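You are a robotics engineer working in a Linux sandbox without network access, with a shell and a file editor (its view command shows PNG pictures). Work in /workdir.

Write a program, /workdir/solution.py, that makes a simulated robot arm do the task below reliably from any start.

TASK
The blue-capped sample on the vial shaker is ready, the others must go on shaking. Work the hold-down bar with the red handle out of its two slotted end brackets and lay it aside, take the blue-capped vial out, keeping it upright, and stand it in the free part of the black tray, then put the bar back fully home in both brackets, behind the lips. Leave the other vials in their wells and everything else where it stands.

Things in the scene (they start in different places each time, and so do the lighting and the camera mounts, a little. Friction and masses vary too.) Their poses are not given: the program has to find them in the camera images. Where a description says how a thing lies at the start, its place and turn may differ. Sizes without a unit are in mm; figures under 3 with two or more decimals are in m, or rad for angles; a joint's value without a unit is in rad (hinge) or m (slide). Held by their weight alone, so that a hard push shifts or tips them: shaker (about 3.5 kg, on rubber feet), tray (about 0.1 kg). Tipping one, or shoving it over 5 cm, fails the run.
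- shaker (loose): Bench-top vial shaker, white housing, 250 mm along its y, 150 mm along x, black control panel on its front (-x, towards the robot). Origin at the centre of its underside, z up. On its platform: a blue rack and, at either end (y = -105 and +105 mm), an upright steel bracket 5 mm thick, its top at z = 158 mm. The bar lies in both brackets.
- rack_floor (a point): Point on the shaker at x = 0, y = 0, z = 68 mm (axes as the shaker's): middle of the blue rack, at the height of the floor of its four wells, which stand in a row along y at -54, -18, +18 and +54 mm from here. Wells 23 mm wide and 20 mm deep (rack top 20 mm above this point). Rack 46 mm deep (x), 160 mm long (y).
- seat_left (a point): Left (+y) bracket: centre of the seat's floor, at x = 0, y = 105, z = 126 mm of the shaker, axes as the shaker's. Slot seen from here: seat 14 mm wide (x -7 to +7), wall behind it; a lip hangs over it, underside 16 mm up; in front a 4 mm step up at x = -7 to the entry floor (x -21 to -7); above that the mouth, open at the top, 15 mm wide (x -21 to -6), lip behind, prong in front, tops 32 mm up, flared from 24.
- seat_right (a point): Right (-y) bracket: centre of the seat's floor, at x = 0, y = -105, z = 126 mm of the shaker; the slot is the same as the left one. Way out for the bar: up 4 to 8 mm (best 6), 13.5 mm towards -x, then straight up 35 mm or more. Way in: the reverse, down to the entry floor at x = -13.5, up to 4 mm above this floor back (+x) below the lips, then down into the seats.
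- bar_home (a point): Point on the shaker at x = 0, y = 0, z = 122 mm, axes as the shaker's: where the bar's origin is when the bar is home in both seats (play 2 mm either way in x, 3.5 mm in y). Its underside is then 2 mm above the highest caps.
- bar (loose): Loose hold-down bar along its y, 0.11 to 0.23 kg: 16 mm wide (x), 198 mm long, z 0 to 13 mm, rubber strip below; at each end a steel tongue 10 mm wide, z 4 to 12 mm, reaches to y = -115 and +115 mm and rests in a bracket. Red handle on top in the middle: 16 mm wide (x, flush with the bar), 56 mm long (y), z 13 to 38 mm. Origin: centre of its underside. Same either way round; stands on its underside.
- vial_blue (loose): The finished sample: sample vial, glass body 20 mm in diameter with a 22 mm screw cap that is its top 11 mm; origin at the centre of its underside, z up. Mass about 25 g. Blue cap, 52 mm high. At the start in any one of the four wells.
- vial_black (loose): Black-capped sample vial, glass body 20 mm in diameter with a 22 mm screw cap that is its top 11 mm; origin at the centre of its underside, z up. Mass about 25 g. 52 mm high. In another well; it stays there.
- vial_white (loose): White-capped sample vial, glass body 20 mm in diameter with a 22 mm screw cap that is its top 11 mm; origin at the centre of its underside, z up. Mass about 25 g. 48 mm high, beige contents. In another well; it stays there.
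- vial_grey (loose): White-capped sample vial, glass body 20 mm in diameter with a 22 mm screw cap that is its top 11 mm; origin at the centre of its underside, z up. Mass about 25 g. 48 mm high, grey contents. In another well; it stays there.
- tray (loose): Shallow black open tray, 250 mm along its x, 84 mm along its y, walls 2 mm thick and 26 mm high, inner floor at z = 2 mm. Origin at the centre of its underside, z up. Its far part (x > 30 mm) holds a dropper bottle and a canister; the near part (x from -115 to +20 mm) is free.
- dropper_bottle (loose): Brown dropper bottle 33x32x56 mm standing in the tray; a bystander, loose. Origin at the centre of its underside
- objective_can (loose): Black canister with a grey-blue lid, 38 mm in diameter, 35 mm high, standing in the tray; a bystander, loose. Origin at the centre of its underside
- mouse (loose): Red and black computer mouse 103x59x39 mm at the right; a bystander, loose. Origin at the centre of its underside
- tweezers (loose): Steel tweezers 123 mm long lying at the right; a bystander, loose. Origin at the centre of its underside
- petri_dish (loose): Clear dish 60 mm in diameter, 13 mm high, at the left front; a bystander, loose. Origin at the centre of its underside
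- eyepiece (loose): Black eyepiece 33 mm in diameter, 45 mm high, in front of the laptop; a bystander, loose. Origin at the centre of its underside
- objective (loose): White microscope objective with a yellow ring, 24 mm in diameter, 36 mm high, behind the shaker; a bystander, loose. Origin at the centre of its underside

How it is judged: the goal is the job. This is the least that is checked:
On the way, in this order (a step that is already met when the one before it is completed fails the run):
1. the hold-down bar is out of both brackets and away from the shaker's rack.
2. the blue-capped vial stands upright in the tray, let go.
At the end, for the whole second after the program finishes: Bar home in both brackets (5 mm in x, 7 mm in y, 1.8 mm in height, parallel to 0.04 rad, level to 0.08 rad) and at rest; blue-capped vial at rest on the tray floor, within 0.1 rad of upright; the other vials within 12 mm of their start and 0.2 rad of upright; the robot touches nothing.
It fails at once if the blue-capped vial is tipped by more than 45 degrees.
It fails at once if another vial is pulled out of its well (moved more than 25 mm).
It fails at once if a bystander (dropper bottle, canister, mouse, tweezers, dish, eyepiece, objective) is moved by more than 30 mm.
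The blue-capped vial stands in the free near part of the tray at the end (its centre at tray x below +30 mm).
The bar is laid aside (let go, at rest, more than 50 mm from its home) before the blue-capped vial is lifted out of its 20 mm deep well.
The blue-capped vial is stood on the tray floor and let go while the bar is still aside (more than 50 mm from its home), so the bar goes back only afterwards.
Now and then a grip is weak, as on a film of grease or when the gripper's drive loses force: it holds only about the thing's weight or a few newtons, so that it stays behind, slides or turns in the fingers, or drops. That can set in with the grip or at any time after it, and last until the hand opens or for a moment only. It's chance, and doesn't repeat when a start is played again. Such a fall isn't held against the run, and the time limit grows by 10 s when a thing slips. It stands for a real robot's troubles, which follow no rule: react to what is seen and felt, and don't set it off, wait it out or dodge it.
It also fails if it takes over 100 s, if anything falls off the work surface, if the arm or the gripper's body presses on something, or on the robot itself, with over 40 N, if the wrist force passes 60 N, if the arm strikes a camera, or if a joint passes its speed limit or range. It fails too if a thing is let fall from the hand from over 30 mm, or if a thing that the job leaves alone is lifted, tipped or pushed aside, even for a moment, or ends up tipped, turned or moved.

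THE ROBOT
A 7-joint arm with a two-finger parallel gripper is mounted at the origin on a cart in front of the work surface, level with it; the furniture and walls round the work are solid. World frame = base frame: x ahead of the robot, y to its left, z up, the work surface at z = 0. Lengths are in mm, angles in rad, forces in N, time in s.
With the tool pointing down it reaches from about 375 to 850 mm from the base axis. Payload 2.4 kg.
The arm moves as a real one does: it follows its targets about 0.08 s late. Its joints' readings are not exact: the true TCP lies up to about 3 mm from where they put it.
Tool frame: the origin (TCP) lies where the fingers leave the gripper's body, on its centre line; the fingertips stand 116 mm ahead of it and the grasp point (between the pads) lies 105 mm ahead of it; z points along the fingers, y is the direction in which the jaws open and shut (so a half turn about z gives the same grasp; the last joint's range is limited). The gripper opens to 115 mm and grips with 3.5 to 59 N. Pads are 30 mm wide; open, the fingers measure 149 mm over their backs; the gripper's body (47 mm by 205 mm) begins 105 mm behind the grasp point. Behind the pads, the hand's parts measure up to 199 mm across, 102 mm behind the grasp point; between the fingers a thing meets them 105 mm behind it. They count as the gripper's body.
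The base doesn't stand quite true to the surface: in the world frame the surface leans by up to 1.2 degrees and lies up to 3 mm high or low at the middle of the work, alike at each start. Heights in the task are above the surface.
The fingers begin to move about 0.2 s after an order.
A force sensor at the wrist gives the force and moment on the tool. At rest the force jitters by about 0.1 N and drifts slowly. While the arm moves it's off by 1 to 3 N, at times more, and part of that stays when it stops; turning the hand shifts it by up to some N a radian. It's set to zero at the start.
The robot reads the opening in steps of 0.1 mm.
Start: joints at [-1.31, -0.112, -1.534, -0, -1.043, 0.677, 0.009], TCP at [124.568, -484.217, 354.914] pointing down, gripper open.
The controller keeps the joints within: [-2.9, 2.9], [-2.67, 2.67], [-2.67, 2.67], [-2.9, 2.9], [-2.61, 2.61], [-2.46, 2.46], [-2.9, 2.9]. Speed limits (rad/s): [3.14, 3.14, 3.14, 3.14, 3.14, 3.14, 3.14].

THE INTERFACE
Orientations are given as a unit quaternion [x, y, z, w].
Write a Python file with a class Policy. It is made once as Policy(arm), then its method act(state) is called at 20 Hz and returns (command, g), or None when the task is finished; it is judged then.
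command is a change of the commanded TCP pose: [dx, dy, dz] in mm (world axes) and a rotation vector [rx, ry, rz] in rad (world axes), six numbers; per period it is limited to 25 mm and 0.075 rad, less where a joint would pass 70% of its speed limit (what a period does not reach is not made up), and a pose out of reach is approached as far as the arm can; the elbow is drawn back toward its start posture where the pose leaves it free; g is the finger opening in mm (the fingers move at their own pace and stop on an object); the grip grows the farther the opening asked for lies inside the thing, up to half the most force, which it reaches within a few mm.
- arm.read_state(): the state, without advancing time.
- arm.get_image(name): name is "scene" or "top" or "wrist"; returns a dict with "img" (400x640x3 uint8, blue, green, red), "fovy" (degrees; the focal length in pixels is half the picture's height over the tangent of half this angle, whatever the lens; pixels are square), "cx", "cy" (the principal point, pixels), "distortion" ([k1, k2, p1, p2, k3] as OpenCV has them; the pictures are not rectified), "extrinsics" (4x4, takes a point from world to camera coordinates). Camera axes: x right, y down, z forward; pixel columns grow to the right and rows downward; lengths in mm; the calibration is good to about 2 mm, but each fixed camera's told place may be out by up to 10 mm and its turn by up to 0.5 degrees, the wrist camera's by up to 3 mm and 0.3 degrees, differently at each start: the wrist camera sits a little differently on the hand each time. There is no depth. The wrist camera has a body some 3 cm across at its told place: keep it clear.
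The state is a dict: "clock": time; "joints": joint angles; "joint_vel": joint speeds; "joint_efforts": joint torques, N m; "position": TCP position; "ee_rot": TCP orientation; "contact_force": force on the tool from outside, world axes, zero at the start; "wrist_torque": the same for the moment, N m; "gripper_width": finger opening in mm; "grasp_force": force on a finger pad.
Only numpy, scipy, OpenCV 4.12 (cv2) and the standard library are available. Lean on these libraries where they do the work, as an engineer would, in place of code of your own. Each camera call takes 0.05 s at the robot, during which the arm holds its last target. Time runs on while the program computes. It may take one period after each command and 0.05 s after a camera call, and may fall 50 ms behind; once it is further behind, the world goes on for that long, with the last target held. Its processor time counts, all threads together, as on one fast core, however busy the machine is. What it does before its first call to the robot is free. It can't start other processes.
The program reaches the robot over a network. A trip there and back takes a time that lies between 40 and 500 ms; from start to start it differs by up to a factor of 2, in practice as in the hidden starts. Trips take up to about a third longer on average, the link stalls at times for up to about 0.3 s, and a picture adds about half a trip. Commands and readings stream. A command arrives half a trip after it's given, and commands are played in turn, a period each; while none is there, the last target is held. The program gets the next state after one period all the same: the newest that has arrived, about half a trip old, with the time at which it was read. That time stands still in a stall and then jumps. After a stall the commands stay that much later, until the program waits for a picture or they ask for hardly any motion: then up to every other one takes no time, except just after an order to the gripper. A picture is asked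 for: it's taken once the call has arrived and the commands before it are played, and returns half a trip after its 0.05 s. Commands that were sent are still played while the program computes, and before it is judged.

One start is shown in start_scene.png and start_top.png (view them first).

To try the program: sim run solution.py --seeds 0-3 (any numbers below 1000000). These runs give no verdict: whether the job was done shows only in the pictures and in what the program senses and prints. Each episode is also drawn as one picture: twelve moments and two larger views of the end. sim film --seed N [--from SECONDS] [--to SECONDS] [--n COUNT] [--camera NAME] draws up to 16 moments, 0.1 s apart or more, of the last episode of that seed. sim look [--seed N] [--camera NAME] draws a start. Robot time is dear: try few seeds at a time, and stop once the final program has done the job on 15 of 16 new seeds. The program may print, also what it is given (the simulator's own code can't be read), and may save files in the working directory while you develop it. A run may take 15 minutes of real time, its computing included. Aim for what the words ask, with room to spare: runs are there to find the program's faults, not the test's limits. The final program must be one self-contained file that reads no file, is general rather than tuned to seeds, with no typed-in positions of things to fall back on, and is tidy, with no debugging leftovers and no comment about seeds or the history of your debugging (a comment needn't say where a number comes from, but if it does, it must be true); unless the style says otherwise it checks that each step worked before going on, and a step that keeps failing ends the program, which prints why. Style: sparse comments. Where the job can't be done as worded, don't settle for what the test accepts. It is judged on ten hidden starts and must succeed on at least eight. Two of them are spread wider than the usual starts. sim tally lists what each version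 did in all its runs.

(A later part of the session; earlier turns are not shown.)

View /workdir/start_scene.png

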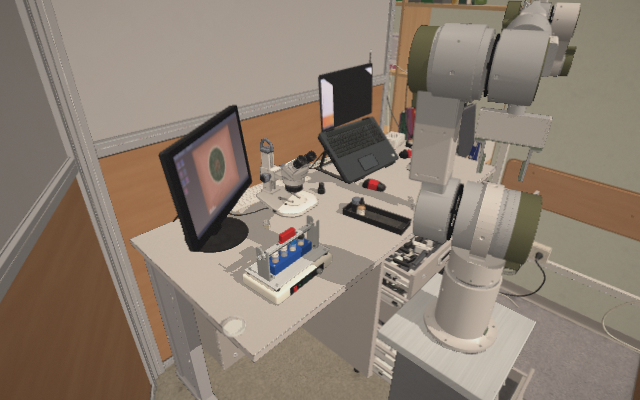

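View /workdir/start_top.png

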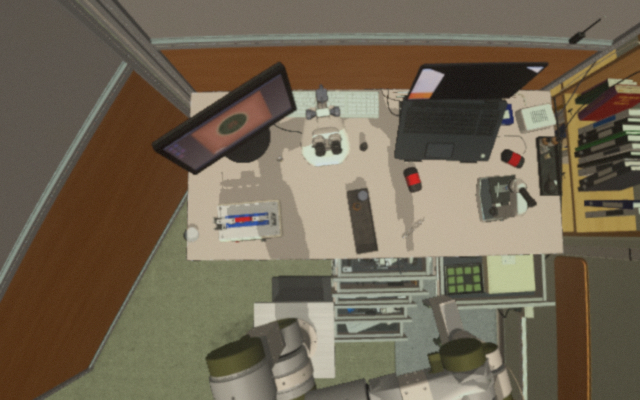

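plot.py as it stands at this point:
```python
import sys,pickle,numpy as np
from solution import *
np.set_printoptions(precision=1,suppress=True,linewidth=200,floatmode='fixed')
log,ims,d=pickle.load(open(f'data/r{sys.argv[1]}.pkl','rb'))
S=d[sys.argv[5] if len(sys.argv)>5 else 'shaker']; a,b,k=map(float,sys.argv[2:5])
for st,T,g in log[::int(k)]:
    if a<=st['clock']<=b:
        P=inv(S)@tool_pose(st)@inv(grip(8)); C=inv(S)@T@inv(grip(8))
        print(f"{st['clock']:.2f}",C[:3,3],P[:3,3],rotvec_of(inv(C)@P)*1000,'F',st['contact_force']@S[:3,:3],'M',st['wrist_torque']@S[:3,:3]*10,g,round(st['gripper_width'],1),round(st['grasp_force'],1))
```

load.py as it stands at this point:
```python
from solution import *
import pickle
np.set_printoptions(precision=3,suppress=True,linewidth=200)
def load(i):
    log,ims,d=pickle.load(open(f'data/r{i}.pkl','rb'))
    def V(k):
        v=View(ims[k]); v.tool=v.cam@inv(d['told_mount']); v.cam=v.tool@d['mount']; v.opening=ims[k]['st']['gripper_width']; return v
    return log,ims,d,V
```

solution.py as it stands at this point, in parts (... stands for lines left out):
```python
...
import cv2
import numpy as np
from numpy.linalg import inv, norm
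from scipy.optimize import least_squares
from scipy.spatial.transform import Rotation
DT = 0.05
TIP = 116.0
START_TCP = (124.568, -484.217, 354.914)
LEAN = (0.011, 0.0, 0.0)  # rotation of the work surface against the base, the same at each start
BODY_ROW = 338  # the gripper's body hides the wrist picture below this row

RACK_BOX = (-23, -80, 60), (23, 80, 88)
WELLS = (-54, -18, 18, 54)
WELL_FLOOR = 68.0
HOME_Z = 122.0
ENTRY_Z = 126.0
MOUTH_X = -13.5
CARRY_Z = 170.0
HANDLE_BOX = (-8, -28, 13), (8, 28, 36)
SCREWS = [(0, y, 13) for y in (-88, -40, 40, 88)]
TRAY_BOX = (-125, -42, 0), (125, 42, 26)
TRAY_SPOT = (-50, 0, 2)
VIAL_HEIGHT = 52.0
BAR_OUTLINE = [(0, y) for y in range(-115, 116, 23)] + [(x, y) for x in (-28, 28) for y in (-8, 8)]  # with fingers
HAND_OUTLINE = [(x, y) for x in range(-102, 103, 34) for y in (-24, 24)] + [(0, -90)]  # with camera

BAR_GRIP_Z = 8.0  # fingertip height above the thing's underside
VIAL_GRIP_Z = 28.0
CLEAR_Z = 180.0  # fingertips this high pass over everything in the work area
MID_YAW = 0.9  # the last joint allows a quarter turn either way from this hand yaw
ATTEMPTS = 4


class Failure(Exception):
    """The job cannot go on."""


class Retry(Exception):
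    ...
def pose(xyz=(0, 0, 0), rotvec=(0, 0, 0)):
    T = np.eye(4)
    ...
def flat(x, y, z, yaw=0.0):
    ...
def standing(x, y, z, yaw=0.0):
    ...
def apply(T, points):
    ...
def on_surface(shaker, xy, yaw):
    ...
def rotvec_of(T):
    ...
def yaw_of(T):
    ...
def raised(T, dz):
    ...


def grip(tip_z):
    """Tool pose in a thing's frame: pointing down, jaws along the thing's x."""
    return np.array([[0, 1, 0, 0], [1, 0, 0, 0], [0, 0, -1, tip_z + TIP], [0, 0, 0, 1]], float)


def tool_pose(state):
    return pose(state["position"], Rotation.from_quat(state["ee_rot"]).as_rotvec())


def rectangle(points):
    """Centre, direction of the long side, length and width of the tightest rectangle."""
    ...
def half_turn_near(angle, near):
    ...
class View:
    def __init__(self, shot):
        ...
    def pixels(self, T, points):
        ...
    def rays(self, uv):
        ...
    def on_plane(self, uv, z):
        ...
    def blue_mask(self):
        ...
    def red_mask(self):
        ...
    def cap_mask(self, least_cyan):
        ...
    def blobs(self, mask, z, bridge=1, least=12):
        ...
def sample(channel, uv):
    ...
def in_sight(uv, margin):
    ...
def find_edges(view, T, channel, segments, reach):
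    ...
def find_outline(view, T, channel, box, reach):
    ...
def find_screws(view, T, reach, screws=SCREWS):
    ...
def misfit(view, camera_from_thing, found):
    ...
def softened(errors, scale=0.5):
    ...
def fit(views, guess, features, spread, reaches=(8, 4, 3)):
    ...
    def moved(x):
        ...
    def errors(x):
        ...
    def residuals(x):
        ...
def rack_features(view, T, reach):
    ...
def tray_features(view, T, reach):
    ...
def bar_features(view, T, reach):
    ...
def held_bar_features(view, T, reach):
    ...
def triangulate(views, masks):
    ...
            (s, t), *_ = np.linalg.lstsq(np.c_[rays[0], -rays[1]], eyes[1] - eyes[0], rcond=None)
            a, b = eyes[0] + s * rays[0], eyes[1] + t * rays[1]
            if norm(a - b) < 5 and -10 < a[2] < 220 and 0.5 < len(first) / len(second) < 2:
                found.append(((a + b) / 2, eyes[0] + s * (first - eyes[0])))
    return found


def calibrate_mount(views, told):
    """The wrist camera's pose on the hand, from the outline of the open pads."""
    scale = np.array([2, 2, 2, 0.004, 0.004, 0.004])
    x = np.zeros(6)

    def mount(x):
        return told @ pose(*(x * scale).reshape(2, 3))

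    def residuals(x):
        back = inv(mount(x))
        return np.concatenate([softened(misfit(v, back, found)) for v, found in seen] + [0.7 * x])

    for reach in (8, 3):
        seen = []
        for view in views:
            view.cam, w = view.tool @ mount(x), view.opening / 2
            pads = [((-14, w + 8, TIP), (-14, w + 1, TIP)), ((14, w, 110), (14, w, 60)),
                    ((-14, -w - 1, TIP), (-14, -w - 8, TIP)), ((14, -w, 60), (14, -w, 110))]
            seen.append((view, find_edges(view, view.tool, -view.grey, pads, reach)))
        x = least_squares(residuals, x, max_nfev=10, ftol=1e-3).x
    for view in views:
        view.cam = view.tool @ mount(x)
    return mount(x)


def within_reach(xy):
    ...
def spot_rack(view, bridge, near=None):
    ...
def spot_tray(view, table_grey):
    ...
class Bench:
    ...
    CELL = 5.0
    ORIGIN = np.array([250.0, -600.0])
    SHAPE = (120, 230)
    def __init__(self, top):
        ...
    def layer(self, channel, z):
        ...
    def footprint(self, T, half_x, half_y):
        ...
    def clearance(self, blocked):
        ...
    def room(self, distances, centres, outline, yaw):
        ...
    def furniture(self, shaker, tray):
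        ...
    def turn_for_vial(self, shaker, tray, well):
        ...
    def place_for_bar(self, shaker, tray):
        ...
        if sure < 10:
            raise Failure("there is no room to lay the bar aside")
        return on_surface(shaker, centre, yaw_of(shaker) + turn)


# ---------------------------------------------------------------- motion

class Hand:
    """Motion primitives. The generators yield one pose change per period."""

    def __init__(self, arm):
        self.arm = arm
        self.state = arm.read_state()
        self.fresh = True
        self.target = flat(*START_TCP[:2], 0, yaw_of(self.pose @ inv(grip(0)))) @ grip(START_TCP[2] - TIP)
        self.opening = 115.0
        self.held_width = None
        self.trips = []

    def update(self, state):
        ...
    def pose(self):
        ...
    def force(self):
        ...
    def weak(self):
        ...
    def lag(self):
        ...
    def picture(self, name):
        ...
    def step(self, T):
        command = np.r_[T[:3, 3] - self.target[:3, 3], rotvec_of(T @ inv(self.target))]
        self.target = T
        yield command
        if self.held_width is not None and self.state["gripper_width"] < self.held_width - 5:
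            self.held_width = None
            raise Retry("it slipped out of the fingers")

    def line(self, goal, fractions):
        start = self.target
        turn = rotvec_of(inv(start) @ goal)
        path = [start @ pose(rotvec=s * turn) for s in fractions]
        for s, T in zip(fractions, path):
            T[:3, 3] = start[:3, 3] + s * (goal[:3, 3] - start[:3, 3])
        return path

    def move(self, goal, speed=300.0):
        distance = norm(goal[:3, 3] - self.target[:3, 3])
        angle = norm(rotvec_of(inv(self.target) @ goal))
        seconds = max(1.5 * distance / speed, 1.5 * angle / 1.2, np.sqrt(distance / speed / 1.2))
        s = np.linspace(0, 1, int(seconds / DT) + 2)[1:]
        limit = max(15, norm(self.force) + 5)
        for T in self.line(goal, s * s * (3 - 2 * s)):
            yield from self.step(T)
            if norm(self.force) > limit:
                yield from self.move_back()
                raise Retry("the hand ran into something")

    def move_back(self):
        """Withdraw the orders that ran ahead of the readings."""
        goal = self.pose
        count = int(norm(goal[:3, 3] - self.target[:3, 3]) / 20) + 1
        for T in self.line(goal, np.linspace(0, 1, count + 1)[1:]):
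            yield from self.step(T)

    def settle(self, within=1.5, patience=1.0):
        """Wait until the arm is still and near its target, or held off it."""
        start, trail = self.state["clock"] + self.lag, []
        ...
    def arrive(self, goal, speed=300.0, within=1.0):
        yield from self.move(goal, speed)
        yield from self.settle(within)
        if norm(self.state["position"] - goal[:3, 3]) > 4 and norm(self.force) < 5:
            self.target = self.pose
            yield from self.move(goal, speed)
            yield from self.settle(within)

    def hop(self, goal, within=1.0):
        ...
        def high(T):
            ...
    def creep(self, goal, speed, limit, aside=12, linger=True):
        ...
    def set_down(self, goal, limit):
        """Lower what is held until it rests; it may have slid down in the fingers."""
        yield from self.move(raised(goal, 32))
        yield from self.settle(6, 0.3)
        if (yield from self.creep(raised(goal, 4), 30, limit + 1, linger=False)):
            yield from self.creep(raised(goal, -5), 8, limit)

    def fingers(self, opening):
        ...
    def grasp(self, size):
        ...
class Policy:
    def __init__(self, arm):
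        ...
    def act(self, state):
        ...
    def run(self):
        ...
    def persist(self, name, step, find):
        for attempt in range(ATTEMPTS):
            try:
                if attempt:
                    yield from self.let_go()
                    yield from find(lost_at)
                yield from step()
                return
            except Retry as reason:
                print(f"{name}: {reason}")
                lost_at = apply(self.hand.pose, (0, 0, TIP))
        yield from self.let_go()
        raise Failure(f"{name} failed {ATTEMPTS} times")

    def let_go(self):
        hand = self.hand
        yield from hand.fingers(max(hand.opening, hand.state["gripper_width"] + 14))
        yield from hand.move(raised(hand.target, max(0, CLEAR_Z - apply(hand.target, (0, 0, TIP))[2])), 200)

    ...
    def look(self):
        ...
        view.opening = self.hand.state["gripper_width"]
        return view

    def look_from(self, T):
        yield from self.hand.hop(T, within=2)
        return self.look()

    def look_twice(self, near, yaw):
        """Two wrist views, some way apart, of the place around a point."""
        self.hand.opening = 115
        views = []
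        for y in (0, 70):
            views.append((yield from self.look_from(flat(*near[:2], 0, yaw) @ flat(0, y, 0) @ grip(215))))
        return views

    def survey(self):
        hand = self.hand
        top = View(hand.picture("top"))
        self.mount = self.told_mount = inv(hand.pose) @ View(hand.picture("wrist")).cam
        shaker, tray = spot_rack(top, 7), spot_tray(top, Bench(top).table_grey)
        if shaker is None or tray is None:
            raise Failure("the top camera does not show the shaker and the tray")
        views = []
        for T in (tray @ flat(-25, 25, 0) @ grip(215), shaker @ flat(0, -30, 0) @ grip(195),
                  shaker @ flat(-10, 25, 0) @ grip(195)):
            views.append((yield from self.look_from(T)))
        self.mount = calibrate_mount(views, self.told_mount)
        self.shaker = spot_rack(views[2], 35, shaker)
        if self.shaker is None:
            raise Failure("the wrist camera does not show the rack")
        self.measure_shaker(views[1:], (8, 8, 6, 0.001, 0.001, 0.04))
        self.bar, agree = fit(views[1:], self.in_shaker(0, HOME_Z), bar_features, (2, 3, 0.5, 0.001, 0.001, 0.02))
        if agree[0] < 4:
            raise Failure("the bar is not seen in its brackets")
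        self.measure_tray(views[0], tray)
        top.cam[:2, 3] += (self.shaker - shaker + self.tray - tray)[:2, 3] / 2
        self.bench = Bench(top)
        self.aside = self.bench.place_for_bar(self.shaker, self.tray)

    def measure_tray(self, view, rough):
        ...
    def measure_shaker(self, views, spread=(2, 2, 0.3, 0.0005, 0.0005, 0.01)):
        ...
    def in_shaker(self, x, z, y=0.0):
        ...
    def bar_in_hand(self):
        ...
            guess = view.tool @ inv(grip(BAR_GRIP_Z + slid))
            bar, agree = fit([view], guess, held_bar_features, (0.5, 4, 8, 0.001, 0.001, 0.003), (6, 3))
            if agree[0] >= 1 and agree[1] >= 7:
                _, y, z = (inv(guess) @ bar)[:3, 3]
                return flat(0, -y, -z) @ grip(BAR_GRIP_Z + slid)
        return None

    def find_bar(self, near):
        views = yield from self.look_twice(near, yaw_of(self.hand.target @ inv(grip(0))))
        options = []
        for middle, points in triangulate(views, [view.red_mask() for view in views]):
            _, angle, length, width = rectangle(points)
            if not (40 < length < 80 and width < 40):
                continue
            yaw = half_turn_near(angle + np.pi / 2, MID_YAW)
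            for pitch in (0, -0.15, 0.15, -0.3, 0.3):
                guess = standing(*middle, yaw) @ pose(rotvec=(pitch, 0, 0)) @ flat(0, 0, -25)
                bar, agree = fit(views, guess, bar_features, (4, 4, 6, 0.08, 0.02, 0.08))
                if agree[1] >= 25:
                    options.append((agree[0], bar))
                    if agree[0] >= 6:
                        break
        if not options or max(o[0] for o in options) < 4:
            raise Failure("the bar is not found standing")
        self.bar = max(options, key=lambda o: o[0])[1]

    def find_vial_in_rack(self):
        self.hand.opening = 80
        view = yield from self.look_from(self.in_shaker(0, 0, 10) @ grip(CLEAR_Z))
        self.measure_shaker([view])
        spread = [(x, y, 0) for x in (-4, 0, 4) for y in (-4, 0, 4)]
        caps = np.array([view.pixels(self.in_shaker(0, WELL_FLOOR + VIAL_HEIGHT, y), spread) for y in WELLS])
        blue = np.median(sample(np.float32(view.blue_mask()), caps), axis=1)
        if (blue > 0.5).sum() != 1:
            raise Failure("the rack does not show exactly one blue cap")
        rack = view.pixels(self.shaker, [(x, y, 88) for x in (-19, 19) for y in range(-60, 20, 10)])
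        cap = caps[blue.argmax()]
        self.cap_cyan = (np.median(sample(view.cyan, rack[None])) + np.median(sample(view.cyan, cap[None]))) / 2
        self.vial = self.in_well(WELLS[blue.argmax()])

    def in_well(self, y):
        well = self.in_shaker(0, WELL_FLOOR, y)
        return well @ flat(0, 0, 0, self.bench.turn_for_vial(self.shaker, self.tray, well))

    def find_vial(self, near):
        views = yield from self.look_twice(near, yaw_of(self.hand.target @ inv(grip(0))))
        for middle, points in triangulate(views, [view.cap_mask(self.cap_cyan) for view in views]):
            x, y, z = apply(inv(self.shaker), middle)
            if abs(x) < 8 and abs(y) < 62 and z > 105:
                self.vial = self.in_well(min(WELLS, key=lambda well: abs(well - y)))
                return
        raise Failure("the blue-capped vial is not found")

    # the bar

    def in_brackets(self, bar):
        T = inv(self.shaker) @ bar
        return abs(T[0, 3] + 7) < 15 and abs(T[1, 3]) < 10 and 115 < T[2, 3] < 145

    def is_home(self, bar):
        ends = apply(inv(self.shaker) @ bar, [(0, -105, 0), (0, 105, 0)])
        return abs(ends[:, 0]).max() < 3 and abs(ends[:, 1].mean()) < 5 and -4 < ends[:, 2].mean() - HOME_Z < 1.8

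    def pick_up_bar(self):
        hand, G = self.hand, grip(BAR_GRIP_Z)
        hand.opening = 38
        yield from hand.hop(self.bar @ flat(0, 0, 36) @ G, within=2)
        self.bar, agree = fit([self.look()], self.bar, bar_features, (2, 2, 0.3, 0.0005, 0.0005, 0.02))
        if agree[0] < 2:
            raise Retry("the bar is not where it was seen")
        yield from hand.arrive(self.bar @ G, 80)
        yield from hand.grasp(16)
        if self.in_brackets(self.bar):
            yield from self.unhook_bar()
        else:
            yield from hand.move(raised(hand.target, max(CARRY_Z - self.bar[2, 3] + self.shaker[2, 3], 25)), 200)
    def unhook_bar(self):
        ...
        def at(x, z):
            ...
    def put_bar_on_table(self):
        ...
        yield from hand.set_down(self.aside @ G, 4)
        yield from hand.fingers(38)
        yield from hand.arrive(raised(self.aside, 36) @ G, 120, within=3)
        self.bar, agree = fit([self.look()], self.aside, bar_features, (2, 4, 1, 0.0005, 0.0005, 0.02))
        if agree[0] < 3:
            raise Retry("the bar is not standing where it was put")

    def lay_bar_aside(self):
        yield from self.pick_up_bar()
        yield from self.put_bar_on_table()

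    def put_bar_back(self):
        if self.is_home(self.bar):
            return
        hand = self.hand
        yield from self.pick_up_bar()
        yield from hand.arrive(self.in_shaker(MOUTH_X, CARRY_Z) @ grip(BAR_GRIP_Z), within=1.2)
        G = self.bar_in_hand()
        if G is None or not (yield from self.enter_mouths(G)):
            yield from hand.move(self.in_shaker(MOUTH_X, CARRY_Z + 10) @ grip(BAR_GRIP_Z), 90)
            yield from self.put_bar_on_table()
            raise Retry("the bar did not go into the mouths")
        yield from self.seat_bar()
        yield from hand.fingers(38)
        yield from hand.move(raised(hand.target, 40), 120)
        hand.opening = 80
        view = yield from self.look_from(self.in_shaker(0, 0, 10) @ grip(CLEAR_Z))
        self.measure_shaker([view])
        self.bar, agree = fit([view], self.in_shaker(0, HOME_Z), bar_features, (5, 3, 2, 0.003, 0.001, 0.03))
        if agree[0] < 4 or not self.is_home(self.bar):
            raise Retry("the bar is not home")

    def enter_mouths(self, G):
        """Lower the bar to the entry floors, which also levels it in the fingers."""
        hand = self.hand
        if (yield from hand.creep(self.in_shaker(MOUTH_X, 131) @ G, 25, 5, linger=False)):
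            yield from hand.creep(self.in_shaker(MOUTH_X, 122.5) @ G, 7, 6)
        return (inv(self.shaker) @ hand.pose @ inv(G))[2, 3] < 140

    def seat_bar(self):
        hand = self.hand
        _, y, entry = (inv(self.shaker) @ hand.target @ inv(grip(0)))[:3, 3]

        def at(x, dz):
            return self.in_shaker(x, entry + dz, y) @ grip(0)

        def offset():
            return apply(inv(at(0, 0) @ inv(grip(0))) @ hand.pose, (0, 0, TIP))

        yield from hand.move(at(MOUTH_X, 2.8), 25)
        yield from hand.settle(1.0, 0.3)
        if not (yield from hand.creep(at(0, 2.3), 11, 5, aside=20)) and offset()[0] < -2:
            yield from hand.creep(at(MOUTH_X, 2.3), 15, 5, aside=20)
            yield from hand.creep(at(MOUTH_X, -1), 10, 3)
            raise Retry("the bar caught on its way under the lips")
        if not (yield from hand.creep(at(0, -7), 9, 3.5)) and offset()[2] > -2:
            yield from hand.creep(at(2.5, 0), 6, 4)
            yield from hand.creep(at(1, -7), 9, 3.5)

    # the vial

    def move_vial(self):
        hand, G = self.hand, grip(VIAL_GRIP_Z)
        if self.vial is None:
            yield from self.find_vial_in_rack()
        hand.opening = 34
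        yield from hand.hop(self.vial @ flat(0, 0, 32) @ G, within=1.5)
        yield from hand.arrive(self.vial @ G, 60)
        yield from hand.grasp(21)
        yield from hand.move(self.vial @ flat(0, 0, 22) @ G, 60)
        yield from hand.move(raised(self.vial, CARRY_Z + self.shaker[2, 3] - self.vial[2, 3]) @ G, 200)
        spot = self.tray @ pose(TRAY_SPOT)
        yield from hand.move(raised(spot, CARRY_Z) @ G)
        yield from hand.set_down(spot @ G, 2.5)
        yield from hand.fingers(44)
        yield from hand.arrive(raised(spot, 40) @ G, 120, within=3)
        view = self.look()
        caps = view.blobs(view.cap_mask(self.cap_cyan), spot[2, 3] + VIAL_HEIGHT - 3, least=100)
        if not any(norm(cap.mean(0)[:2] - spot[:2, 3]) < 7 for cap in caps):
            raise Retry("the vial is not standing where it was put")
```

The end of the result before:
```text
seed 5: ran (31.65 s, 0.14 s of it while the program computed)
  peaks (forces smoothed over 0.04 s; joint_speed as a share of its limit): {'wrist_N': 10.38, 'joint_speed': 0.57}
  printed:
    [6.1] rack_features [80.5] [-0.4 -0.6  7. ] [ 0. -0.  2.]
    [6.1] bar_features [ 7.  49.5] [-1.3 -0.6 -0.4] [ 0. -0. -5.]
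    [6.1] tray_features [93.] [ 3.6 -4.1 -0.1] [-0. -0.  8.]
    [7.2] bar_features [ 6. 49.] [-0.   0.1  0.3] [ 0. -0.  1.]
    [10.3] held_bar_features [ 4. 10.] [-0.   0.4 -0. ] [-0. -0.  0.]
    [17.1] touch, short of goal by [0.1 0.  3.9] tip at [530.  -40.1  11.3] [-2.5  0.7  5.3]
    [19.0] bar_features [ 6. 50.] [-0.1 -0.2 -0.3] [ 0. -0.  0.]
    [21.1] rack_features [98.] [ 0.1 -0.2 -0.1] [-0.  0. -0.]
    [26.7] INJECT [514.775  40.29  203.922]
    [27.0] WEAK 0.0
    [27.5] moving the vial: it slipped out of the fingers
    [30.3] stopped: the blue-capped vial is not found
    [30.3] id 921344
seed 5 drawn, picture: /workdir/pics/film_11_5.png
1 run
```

```bash
cd /workdir; python3 plot.py 921344 9.2 12.5 2; python3 - <<'E'
from load import *
log,ims,d,V=load(921344)
cv2.imwrite('m.png',np.hstack([cv2.resize(i['img'],None,fx=1.5,fy=1.5) for i in ims[-2:]]))
E
sim film --seed 5 --from 26.6 --to 31.6 --n 12 --camera top
```

View /workdir/m.png

View /workdir/pics/film_11_5.png

```text
9.25 [ -1.4  -0.4 125.3] [ -1.3  -0.3 121.7] [ 0.2 -0.3 -3.1] F [ 0.3 -0.1  0.0] M [-0.2 -0.0  0.1] 6 15.9 29.5
9.35 [ -1.4  -0.4 127.0] [ -1.3  -0.3 121.6] [ 0.3 -0.3 -3.8] F [0.5 0.1 0.3] M [-0.0 -0.2 -0.3] 6 15.9 29.5
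9.45 [ -1.4  -0.4 127.7] [ -1.9  -0.5 121.8] [-0.2  1.1 -2.6] F [-0.0  0.1 -2.4] M [-0.0 -0.1  0.1] 6 15.9 29.5
9.55 [ -1.4  -0.4 127.7] [ -1.8  -0.5 123.5] [-0.5  1.5 -1.2] F [ 0.5 -0.2 -2.4] M [-0.2 -0.2  0.1] 6 15.9 29.5
9.65 [ -1.4  -0.4 127.7] [ -1.4  -0.3 125.2] [-0.3  1.1 -0.4] F [ 0.9 -0.0 -1.4] M [ 0.1 -0.6  0.2] 6 15.9 29.5
9.75 [ -1.4  -0.4 127.7] [ -1.9  -0.5 125.4] [-0.8  2.3 -0.3] F [ 0.6 -0.2 -2.3] M [-0.0 -0.4  0.1] 6 15.9 29.5
9.85 [ -1.4  -0.4 127.7] [ -1.8  -0.4 126.2] [-0.5  1.5 -0.2] F [ 0.5  0.0 -1.9] M [ 0.1 -0.4  0.1] 6 15.9 29.5
9.95 [ -1.4  -0.4 127.7] [ -1.5  -0.3 127.0] [-0.0  0.5 -0.2] F [ 0.3  0.0 -2.1] M [ 0.1 -0.4  0.0] 6 15.9 29.5
10.05 [ -1.4  -0.4 127.7] [ -1.4  -0.3 127.4] [ 0.1  0.1 -0.2] F [ 0.4  0.0 -2.0] M [-0.0 -0.4  0.1] 6 15.9 29.5
10.36 [ -2.0  -0.4 126.3] [ -1.4  -0.2 127.6] [ 0.3 -0.1 -0.2] F [ 0.6  0.0 -2.3] M [ 0.0 -0.5  0.1] 6 15.9 29.5
10.46 [ -3.2  -0.4 126.4] [ -1.4  -0.2 127.7] [ 0.3 -0.1 -0.2] F [ 0.5 -0.0 -2.3] M [ 0.1 -0.5  0.0] 6 15.9 29.5
10.56 [ -4.3  -0.4 126.4] [ -1.4  -0.3 127.7] [ 0.3 -0.1 -0.2] F [ 0.6  0.0 -2.4] M [ 0.1 -0.5  0.1] 6 15.9 29.5
10.66 [ -5.5  -0.4 126.5] [ -1.7   0.0 128.8] [ 0.8 -1.3  0.5] F [ 0.5  0.2 -2.4] M [ 0.0 -0.6  0.1] 6 15.9 29.5
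10.76 [ -6.6  -0.4 126.5] [ -2.9   0.2 129.0] [ 1.0 -1.7  0.7] F [ 1.0  0.6 -2.1] M [ 0.1 -0.5  0.2] 6 15.9 29.5
10.86 [ -7.8  -0.4 126.6] [ -5.0  -0.2 127.6] [0.2 0.1 0.4] F [ 0.2  0.2 -2.4] M [-0.1 -0.0  0.2] 6 15.9 29.5
10.96 [ -8.9  -0.4 126.6] [ -6.3  -0.3 127.1] [0.1 0.3 0.2] F [ 0.5  0.3 -1.8] M [-0.0 -0.5  0.2] 6 15.9 29.5
11.06 [-10.1  -0.4 126.7] [ -7.4  -0.3 127.0] [ 0.2 -0.0  0.0] F [ 0.9  0.2 -1.9] M [ 0.0 -0.5  0.2] 6 15.9 29.5
11.16 [-11.3  -0.4 126.8] [ -8.7  -0.3 126.9] [ 0.2  0.1 -0.1] F [ 0.8  0.2 -2.2] M [ 0.0 -0.4  0.2] 6 15.9 29.5
11.26 [-12.4  -0.4 126.8] [ -9.9  -0.3 126.8] [ 0.2  0.1 -0.1] F [ 0.3  0.3 -2.3] M [-0.0 -0.5  0.2] 6 15.9 29.5
11.36 [-13.6  -0.4 126.9] [-11.0  -0.3 126.9] [ 0.2  0.0 -0.2] F [ 0.7  0.2 -2.4] M [ 0.1 -0.6  0.2] 6 15.9 29.5
11.46 [-13.6  -0.4 126.9] [-12.1  -0.3 126.9] [ 0.2  0.0 -0.2] F [ 0.3 -0.0 -2.0] M [ 0.1 -0.4  0.1] 6 15.9 29.5
11.56 [-13.6  -0.4 126.9] [-13.3  -0.3 126.9] [ 0.3  0.0 -0.2] F [ 0.4  0.1 -2.2] M [ 0.1 -0.4  0.1] 6 15.9 29.5
11.66 [-13.6  -0.4 126.9] [-13.7  -0.2 127.1] [ 0.3  0.1 -0.1] F [ 0.4  0.3 -1.8] M [ 0.3 -0.3  0.0] 6 15.9 29.5
11.76 [-13.6  -0.4 129.2] [-13.9  -0.4 126.9] [ 0.0  0.4 -0.2] F [ 0.1 -0.2 -2.2] M [-0.2 -0.1  0.0] 6 15.9 29.5
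11.86 [-13.6  -0.4 131.6] [-13.6  -0.2 127.0] [ 0.4 -0.3 -0.2] F [ 0.3 -0.2 -2.1] M [ 0.1 -0.3  0.2] 6 15.9 29.5
11.96 [-13.6  -0.4 133.9] [-14.0  -0.4 127.0] [ 0.1  0.4 -0.2] F [ 0.3  0.1 -2.4] M [ 0.2 -0.5  0.1] 6 15.9 29.5
12.06 [-13.6  -0.4 136.3] [-14.6  -0.7 127.9] [-0.3  1.3 -0.2] F [ 0.7  0.7 -2.7] M [ 0.1 -0.7  0.2] 6 15.9 29.5
12.16 [-13.6  -0.4 138.6] [-14.9  -0.8 130.9] [-0.7  2.1 -0.1] F [ 0.3 -0.3 -1.6] M [-0.1 -0.1  0.1] 6 15.9 29.5
12.26 [-13.6  -0.4 141.0] [-13.8  -0.3 134.7] [ 0.3 -0.2 -0.1] F [ 0.9  0.6 -1.7] M [ 0.0 -0.5  0.1] 6 15.9 29.5
12.36 [-13.6  -0.4 143.3] [-13.8  -0.2 137.5] [ 0.3 -0.1 -0.0] F [ 0.5  0.2 -2.0] M [ 0.1 -0.2  0.1] 6 15.9 29.5
12.46 [-13.6  -0.4 145.7] [-13.8  -0.2 140.0] [0.2 0.1 0.0] F [ 0.5  0.1 -2.3] M [-0.0 -0.5  0.2] 6 15.9 29.5
picture: /workdir/pics/part_0_5.png
```

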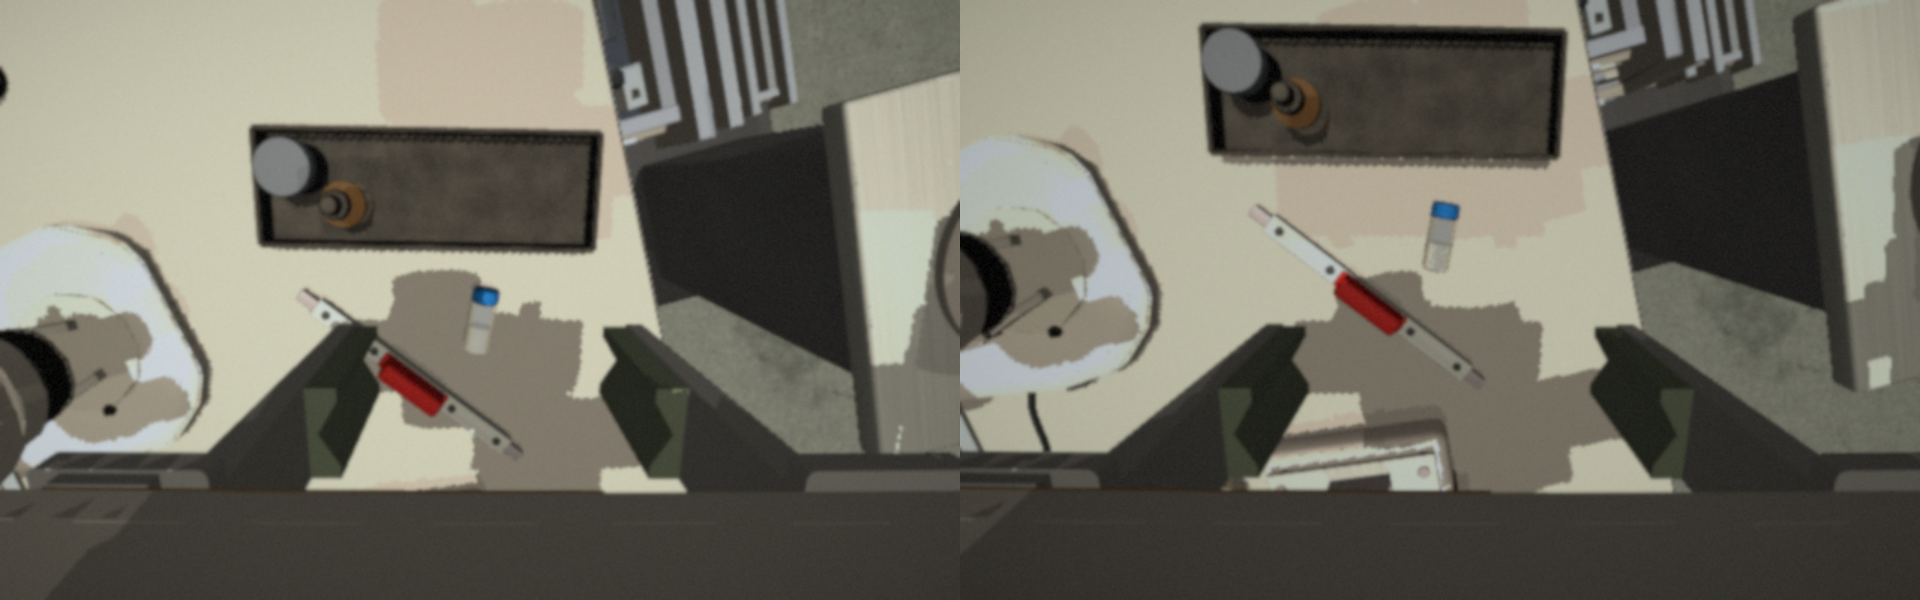

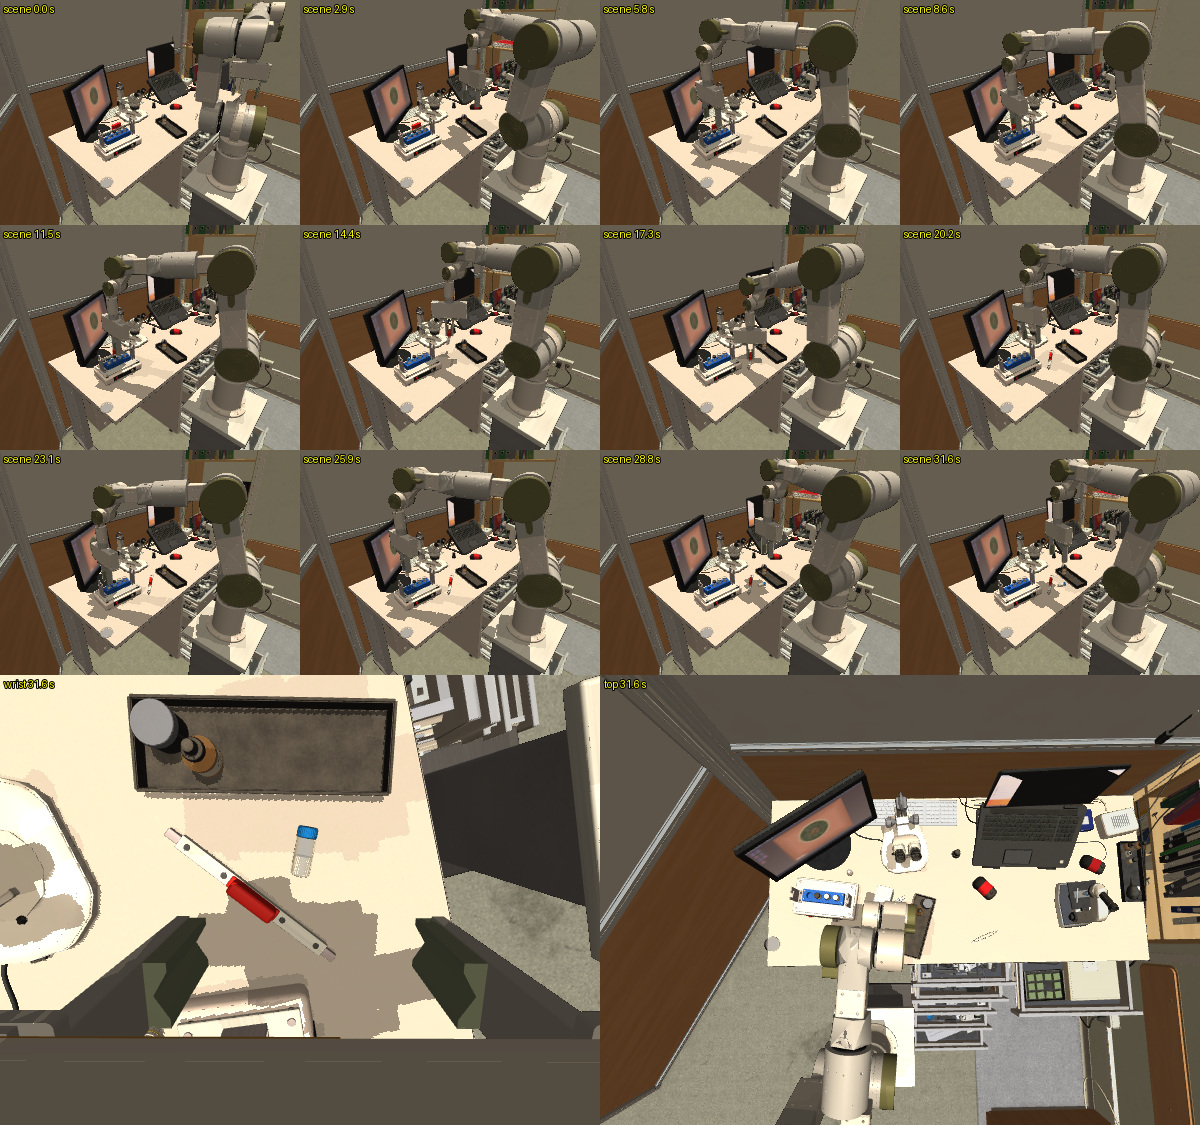

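```bash
cd /workdir; python3 - <<'E'
h=open('head.py').read()
h=h.replace("CARRY_Z = 170.0","CARRY_Z = 184.0")
h=h.replace("WELL_FLOOR = 68.0\n","WELL_FLOOR = 68.0\nPLATFORM_Z = 62.0\n")
h=h.replace("ATTEMPTS = 4\n","PICK_TILT = 0.66  # of the hand, to pick up a lying vial\nATTEMPTS = 4\n")
h=h.replace('''def tool_pose(state):''','''def hand_yaw(T):
    """Heading of the jaws, unwrapped over the last joint's range."""
    return (np.arctan2(T[1, 1], T[0, 1]) + 1.8) % (2 * np.pi) - 1.8


def tip_of(T):
    return apply(T, (0, 0, TIP))


def tool_pose(state):''')
h=h.replace('''def calibrate_mount(''','''def vial_heading(views, cap):
    """Direction from a lying vial's foot to its cap, by the edges of its body."""
    def contrast(view, T, side):
        strips = [(-s, side * r, 0) for r in (7.5, 10, 12.5) for s in range(9, 45, 2)]
        uv = view.pixels(T, strips).reshape(3, -1, 2)
        total = 0
        for channel in (view.grey, view.blue):
            inner, edge, outer = sample(channel, uv) / (sample(view.grey, uv).mean(0) + 20)
            total += np.minimum(abs(inner - edge) + abs(edge - outer), 0.25)
        return np.mean(np.sqrt(total))

    def score(heading):
        T = flat(*cap, heading)
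        return sum(contrast(view, T, 1) * contrast(view, T, -1) for view in views)

    return max(np.arange(0, 2 * np.pi, 0.04), key=score)


def calibrate_mount(''')
open('head.py','w').write(h)

t=open('tail.py').read()
t=t.replace("yaw_of(self.pose @ inv(grip(0)))","hand_yaw(self.pose)")
old=t[t.index("    def line(self"):t.index("    def move_back")]
t=t.replace(old,'''    def line(self, goal, fractions):
        start = self.target
        spin = hand_yaw(goal) - hand_yaw(start)
        tilt = rotvec_of(inv(flat(0, 0, 0, spin) @ start) @ goal)
        path = [flat(0, 0, 0, s * spin) @ start @ pose(rotvec=s * tilt) for s in fractions]
        for s, T in zip(fractions, path):
            T[:3, 3] = start[:3, 3] + s * (goal[:3, 3] - start[:3, 3])
        return path

    def move(self, goal, speed=300.0):
        distance = norm(goal[:3, 3] - self.target[:3, 3])
        spin = abs(hand_yaw(goal) - hand_yaw(self.target))
        tilt = norm(goal[2, :3] - self.target[2, :3])
        seconds = max(1.5 * distance / speed, np.sqrt(distance / speed / 1.2), 1.25 * np.hypot(spin, 1.6 * tilt))
        s = np.linspace(0, 1, int(seconds / DT) + 2)[1:]
        limit = max(15, norm(self.force) + 5)
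        for T in self.line(goal, s * s * (3 - 2 * s)):
            yield from self.step(T)
            if norm(self.force) > limit:
                yield from self.move_back()
                if self.held_width is not None:
                    yield from self.creep(raised(self.target, 10 - tip_of(self.target)[2]), 30, 4)
                raise Retry("the hand ran into something")

''')
old=t[t.index("        if norm(self.state[\"position\"] - goal[:3, 3]) > 4"):t.index("    def creep")]
t=t.replace(old,'''        if norm(tip_of(self.pose) - tip_of(goal)) > 4 and norm(self.force) < 5:
            self.target = self.pose
            yield from self.move(goal, speed)
            yield from self.settle(within)

    def hop(self, goal, within=1.0):
        """Go to the goal with the empty hand, over the top of everything."""
        if norm(goal[:2, 3] - self.target[:2, 3]) > 15:
            yield from self.move(clear_of_all(self.target), 400)
            yield from self.move(clear_of_all(goal), 400)
        yield from self.arrive(goal, 400, within)

''')
t=t.replace('''class Hand:''','''def clear_of_all(T):
    return raised(T, max(0, CLEAR_Z - tip_of(T)[2]))


class Hand:''')
t=t.replace('''        yield from self.move(raised(goal, 32))
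        yield from self.settle(6, 0.3)
''','''        yield from self.arrive(raised(goal, 32), within=3)
''')
t=t.replace("apply(self.hand.pose, (0, 0, TIP))","tip_of(self.hand.pose)")
t=t.replace("raised(hand.target, max(0, CLEAR_Z - apply(hand.target, (0, 0, TIP))[2])), 200)","clear_of_all(hand.target), 200)")
t=t.replace("apply(inv(at(0, 0) @ inv(grip(0))) @ hand.pose, (0, 0, TIP))","tip_of(inv(self.in_shaker(0, entry, y)) @ hand.pose)")
t=t.replace('''        yield from hand.move(clear_of_all(hand.target), 200)''','''        yield from hand.move(hand.target @ flat(0, 0, -35), 100)
        yield from hand.move(clear_of_all(hand.target))''')
old=t[t.index("    def look_twice"):t.index("    def survey")]
t=t.replace(old,'''    def search(self, near, locate, name):
        """Take pairs of wrist pictures, first where the thing was lost, until it is located."""
        self.hand.opening = 115
        yaw = np.clip(hand_yaw(self.hand.target), -0.5, 1.6)
        between = (self.shaker[:3, 3] + self.tray[:3, 3]) / 2
        for x, y, _ in (near, between, self.shaker[:3, 3], self.tray[:3, 3]):
            views = []
            for dx, dy in ((0, -10), (-30, 50)):
                views.append((yield from self.look_from(flat(x + dx, y + dy, 0, yaw) @ grip(215))))
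            found = locate(views)
            if found is not None:
                return found
        raise Failure(f"{name} is not found in a pose it can be picked up from")

''')
old=t[t.index("    def find_bar"):t.index("    def find_vial_in_rack")]
t=t.replace(old,'''    def find_bar(self, near):
        self.bar = yield from self.search(near, self.locate_bar, "the bar")

    @staticmethod
    def locate_bar(views):
        for middle, points in triangulate(views, [view.red_mask() for view in views]):
            _, angle, length, width = rectangle(points)
            if not (40 < length < 85 and width < 40):
                continue
            yaw = half_turn_near(angle + np.pi / 2, MID_YAW)
            for pitch in (0, -0.2, 0.2, -0.4, 0.4):
                guess = standing(*middle, yaw) @ pose(rotvec=(pitch, 0, 0)) @ flat(0, 0, -25)
                bar, agree = fit(views, guess, bar_features, (4, 4, 6, 0.08, 0.02, 0.08))
                if agree[0] >= 4.5 and agree[1] >= 25:
                    return bar
        return None

''')
old=t[t.index("    def find_vial(self"):t.index("    # the bar")]
t=t.replace(old,'''    def find_vial(self, near):
        if self.vial is not None:
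            self.vial = yield from self.search(near, self.locate_vial, "the blue-capped vial")

    def locate_vial(self, views):
        for cap, points in triangulate(views, [view.cap_mask(self.cap_cyan) for view in views]):
            if not (within_reach(cap) and 12 < rectangle(points)[2] < 34):
                continue
            x, y, z = apply(inv(self.shaker), cap)
            if abs(x) < 8 and abs(y) < 62 and 108 < z < 128:
                return self.in_well(min(WELLS, key=lambda well: abs(well - y)))
            floor = PLATFORM_Z if abs(x) < 75 and abs(y) < 125 and z > PLATFORM_Z else 2 * self.in_tray(cap)
            below = raised(on_surface(self.shaker, cap, yaw_of(self.shaker)), floor)
            if z - floor > 35:
                return below
            axis_z = below[2, 3] + 11 if z - floor < 18 else cap[2] - 2
            heading = vial_heading(views, (*cap[:2], axis_z))
            yaw = half_turn_near(heading + np.pi / 2, MID_YAW)
            roll = np.sign(np.sin(yaw - heading)) * np.pi / 2
            return standing(*cap[:2], axis_z, yaw) @ pose(rotvec=(roll, 0, 0)) @ flat(0, 0, 6 - VIAL_HEIGHT)
        return None

    def in_tray(self, point):
        x, y, _ = apply(inv(self.tray), point)
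        return abs(x) < 123 and abs(y) < 40

''')
t=t.replace('''    def lay_bar_aside(self):
''','''    def lay_bar_aside(self):
        if (inv(self.shaker) @ self.bar)[2, 3] < 5:
            return
''')
old=t[t.index("    def enter_mouths"):t.index("    def seat_bar")]
t=t.replace(old,'''    def enter_mouths(self, G):
        """Lower the bar to the entry floors, which also levels it in the fingers."""
        hand = self.hand

        def height():
            return (inv(self.shaker) @ hand.pose @ inv(G))[2, 3]

        yield from hand.move(self.in_shaker(MOUTH_X, 164) @ G, 70)
        free = yield from hand.creep(self.in_shaker(MOUTH_X, ENTRY_Z + 5) @ G, 25, 5, linger=False)
        if not free and height() > 142:
            return False
        yield from hand.creep(self.in_shaker(MOUTH_X, ENTRY_Z - 3.5) @ G, 7, 5)
        return height() < 142

''')
t=t.replace("CARRY_Z + 10) @ grip(BAR_GRIP_Z), 90)","CARRY_Z) @ grip(BAR_GRIP_Z), 90)")
old=t[t.index("    def move_vial"):]
t=t.replace(old,'''    def move_vial(self):
        hand = self.hand
        if self.vial is None:
            yield from self.find_vial_in_rack()
        G, spot = grip(VIAL_GRIP_Z), self.tray @ pose(TRAY_SPOT)
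        if self.vial[2, 2] < 0.5:
            # Lean over the cap to pick it up, and away from the shaker to stand it.
            side = np.sign(self.vial[2, 1])
            G = pose((0, 0, 33), (side * (PICK_TILT - np.pi / 2), 0, 0)) @ grip(0)
            spot = spot @ flat(0, 0, 0, np.pi * (side > 0))
        elif self.in_tray(self.vial[:3, 3]) and apply(inv(self.tray), self.vial[:3, 3])[0] < 15:
            return
        hand.opening = 35
        yield from hand.hop(raised(self.vial, 32) @ G, within=1.5)
        yield from hand.arrive(self.vial @ G, 60)
        yield from hand.grasp(21)
        yield from hand.move(self.vial @ pose(22 * self.shaker[:3, 2] @ self.vial[:3, :3]) @ G, 60)
        yield from hand.move(raised(self.vial, CARRY_Z + self.shaker[2, 3] - self.vial[2, 3]) @ G, 200)
        yield from hand.move(raised(spot, CARRY_Z) @ G)
        yield from hand.set_down(spot @ G, 2.5)
        yield from hand.fingers(44)
        yield from hand.arrive(raised(spot, 40) @ G, 120, within=3)
        view = self.look()
        caps = view.blobs(view.cap_mask(self.cap_cyan), spot[2, 3] + VIAL_HEIGHT - 3, least=100)
        if not any(norm(cap.mean(0)[:2] - spot[:2, 3]) < 9 for cap in caps):
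            raise Retry("the vial is not standing where it was put")
''')
open('tail.py','w').write(t)
E
cat head.py tail.py > solution.py
cat > t6.py <<'E'
from load import *
import sys
log,ims,d,V=load(921344)
p=Policy.__new__(Policy); p.__dict__.update(d); p.cap_cyan=0.45
vs=[V(len(ims)-2),V(len(ims)-1)]
print([(c,rectangle(q)[2:]) for c,q in triangulate(vs,[v.cap_mask(.45) for v in vs])])
T=p.locate_vial(vs); print(T)
side=np.sign(T[2,1]); G = pose((0, 0, 33), (side * (PICK_TILT - np.pi / 2), 0, 0)) @ grip(0)
print(T@G, hand_yaw(T@G)); spot=p.tray@pose(TRAY_SPOT)@flat(0,0,0,np.pi*(side>0)); print(spot@G,hand_yaw(spot@G))
o=ims[-1]['img'].copy(); u=vs[1].pixels(T,[(-10,0,0),(10,0,0),(10,0,52),(-10,0,52)]); o=cv2.resize(o,None,fx=3,fy=3); cv2.polylines(o,[np.int32(u*3+1)],True,(0,0,255)); cv2.imwrite('m.png',o[200:800,600:1400])
for r,i in ((921344,8),(536764,8),(40580,8),(845121,11),(2233997,13)):
    log,ims,d,V=load(r); v=V(i); S=d['shaker']
    spread = [(x, y, 0) for x in (-4, 0, 4) for y in (-4, 0, 4)]
    caps=np.array([v.pixels(S@flat(0,y,120),spread) for y in WELLS]); rack=v.pixels(S,[(x, y, 88) for x in (-19, 19) for y in range(-60, 20, 10)])
    print(np.median(sample(v.blue/(v.grey+25),caps),1),np.median(sample(v.cyan,caps),1),np.percentile(sample(v.cyan,rack[None]),[0,50,100]))
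E
python3 t6.py
```

View /workdir/m.png

```text
[(array([454.174, -92.18 ,  12.83 ]), (18.772716522216797, 12.713963508605957))]
[[  0.908   0.     -0.419 473.45 ]
 [ -0.419  -0.011  -0.908 -50.416]
 [ -0.005   1.     -0.01   15.225]
 [  0.      0.      0.      1.   ]]
[[   0.331    0.908    0.257  429.818]
 [   0.71    -0.419    0.565 -145.957]
 [   0.621   -0.005   -0.784  105.818]
 [   0.       0.       0.       1.   ]] -0.43236596159781593
[[  -0.174   -0.959    0.224  400.315]
 [  -0.58     0.283    0.764 -259.789]
 [  -0.796    0.003   -0.605  108.134]
 [   0.       0.       0.       1.   ]] 2.8543967678690505
[ 0.044 -0.072 -0.128  0.972] [ 0.721 -2.59  -3.062  0.549] [0.381 0.388 0.401]
[-0.084  1.039 -0.111 -0.021] [-2.457  0.518 -2.656  3.414] [0.35  0.359 0.373]
[ 0.873 -0.094 -0.084 -0.102] [ 0.521 -2.736 -0.856 -5.866] [0.379 0.394 0.418]
[-0.093 -0.002  1.022  0.008] [-1.766  1.698  0.513  1.719] [0.358 0.366 0.387]
[-0.135  0.779 -0.103 -0.155] [-6.362  0.501 -3.084 -7.019] [0.351 0.362 0.386]
```

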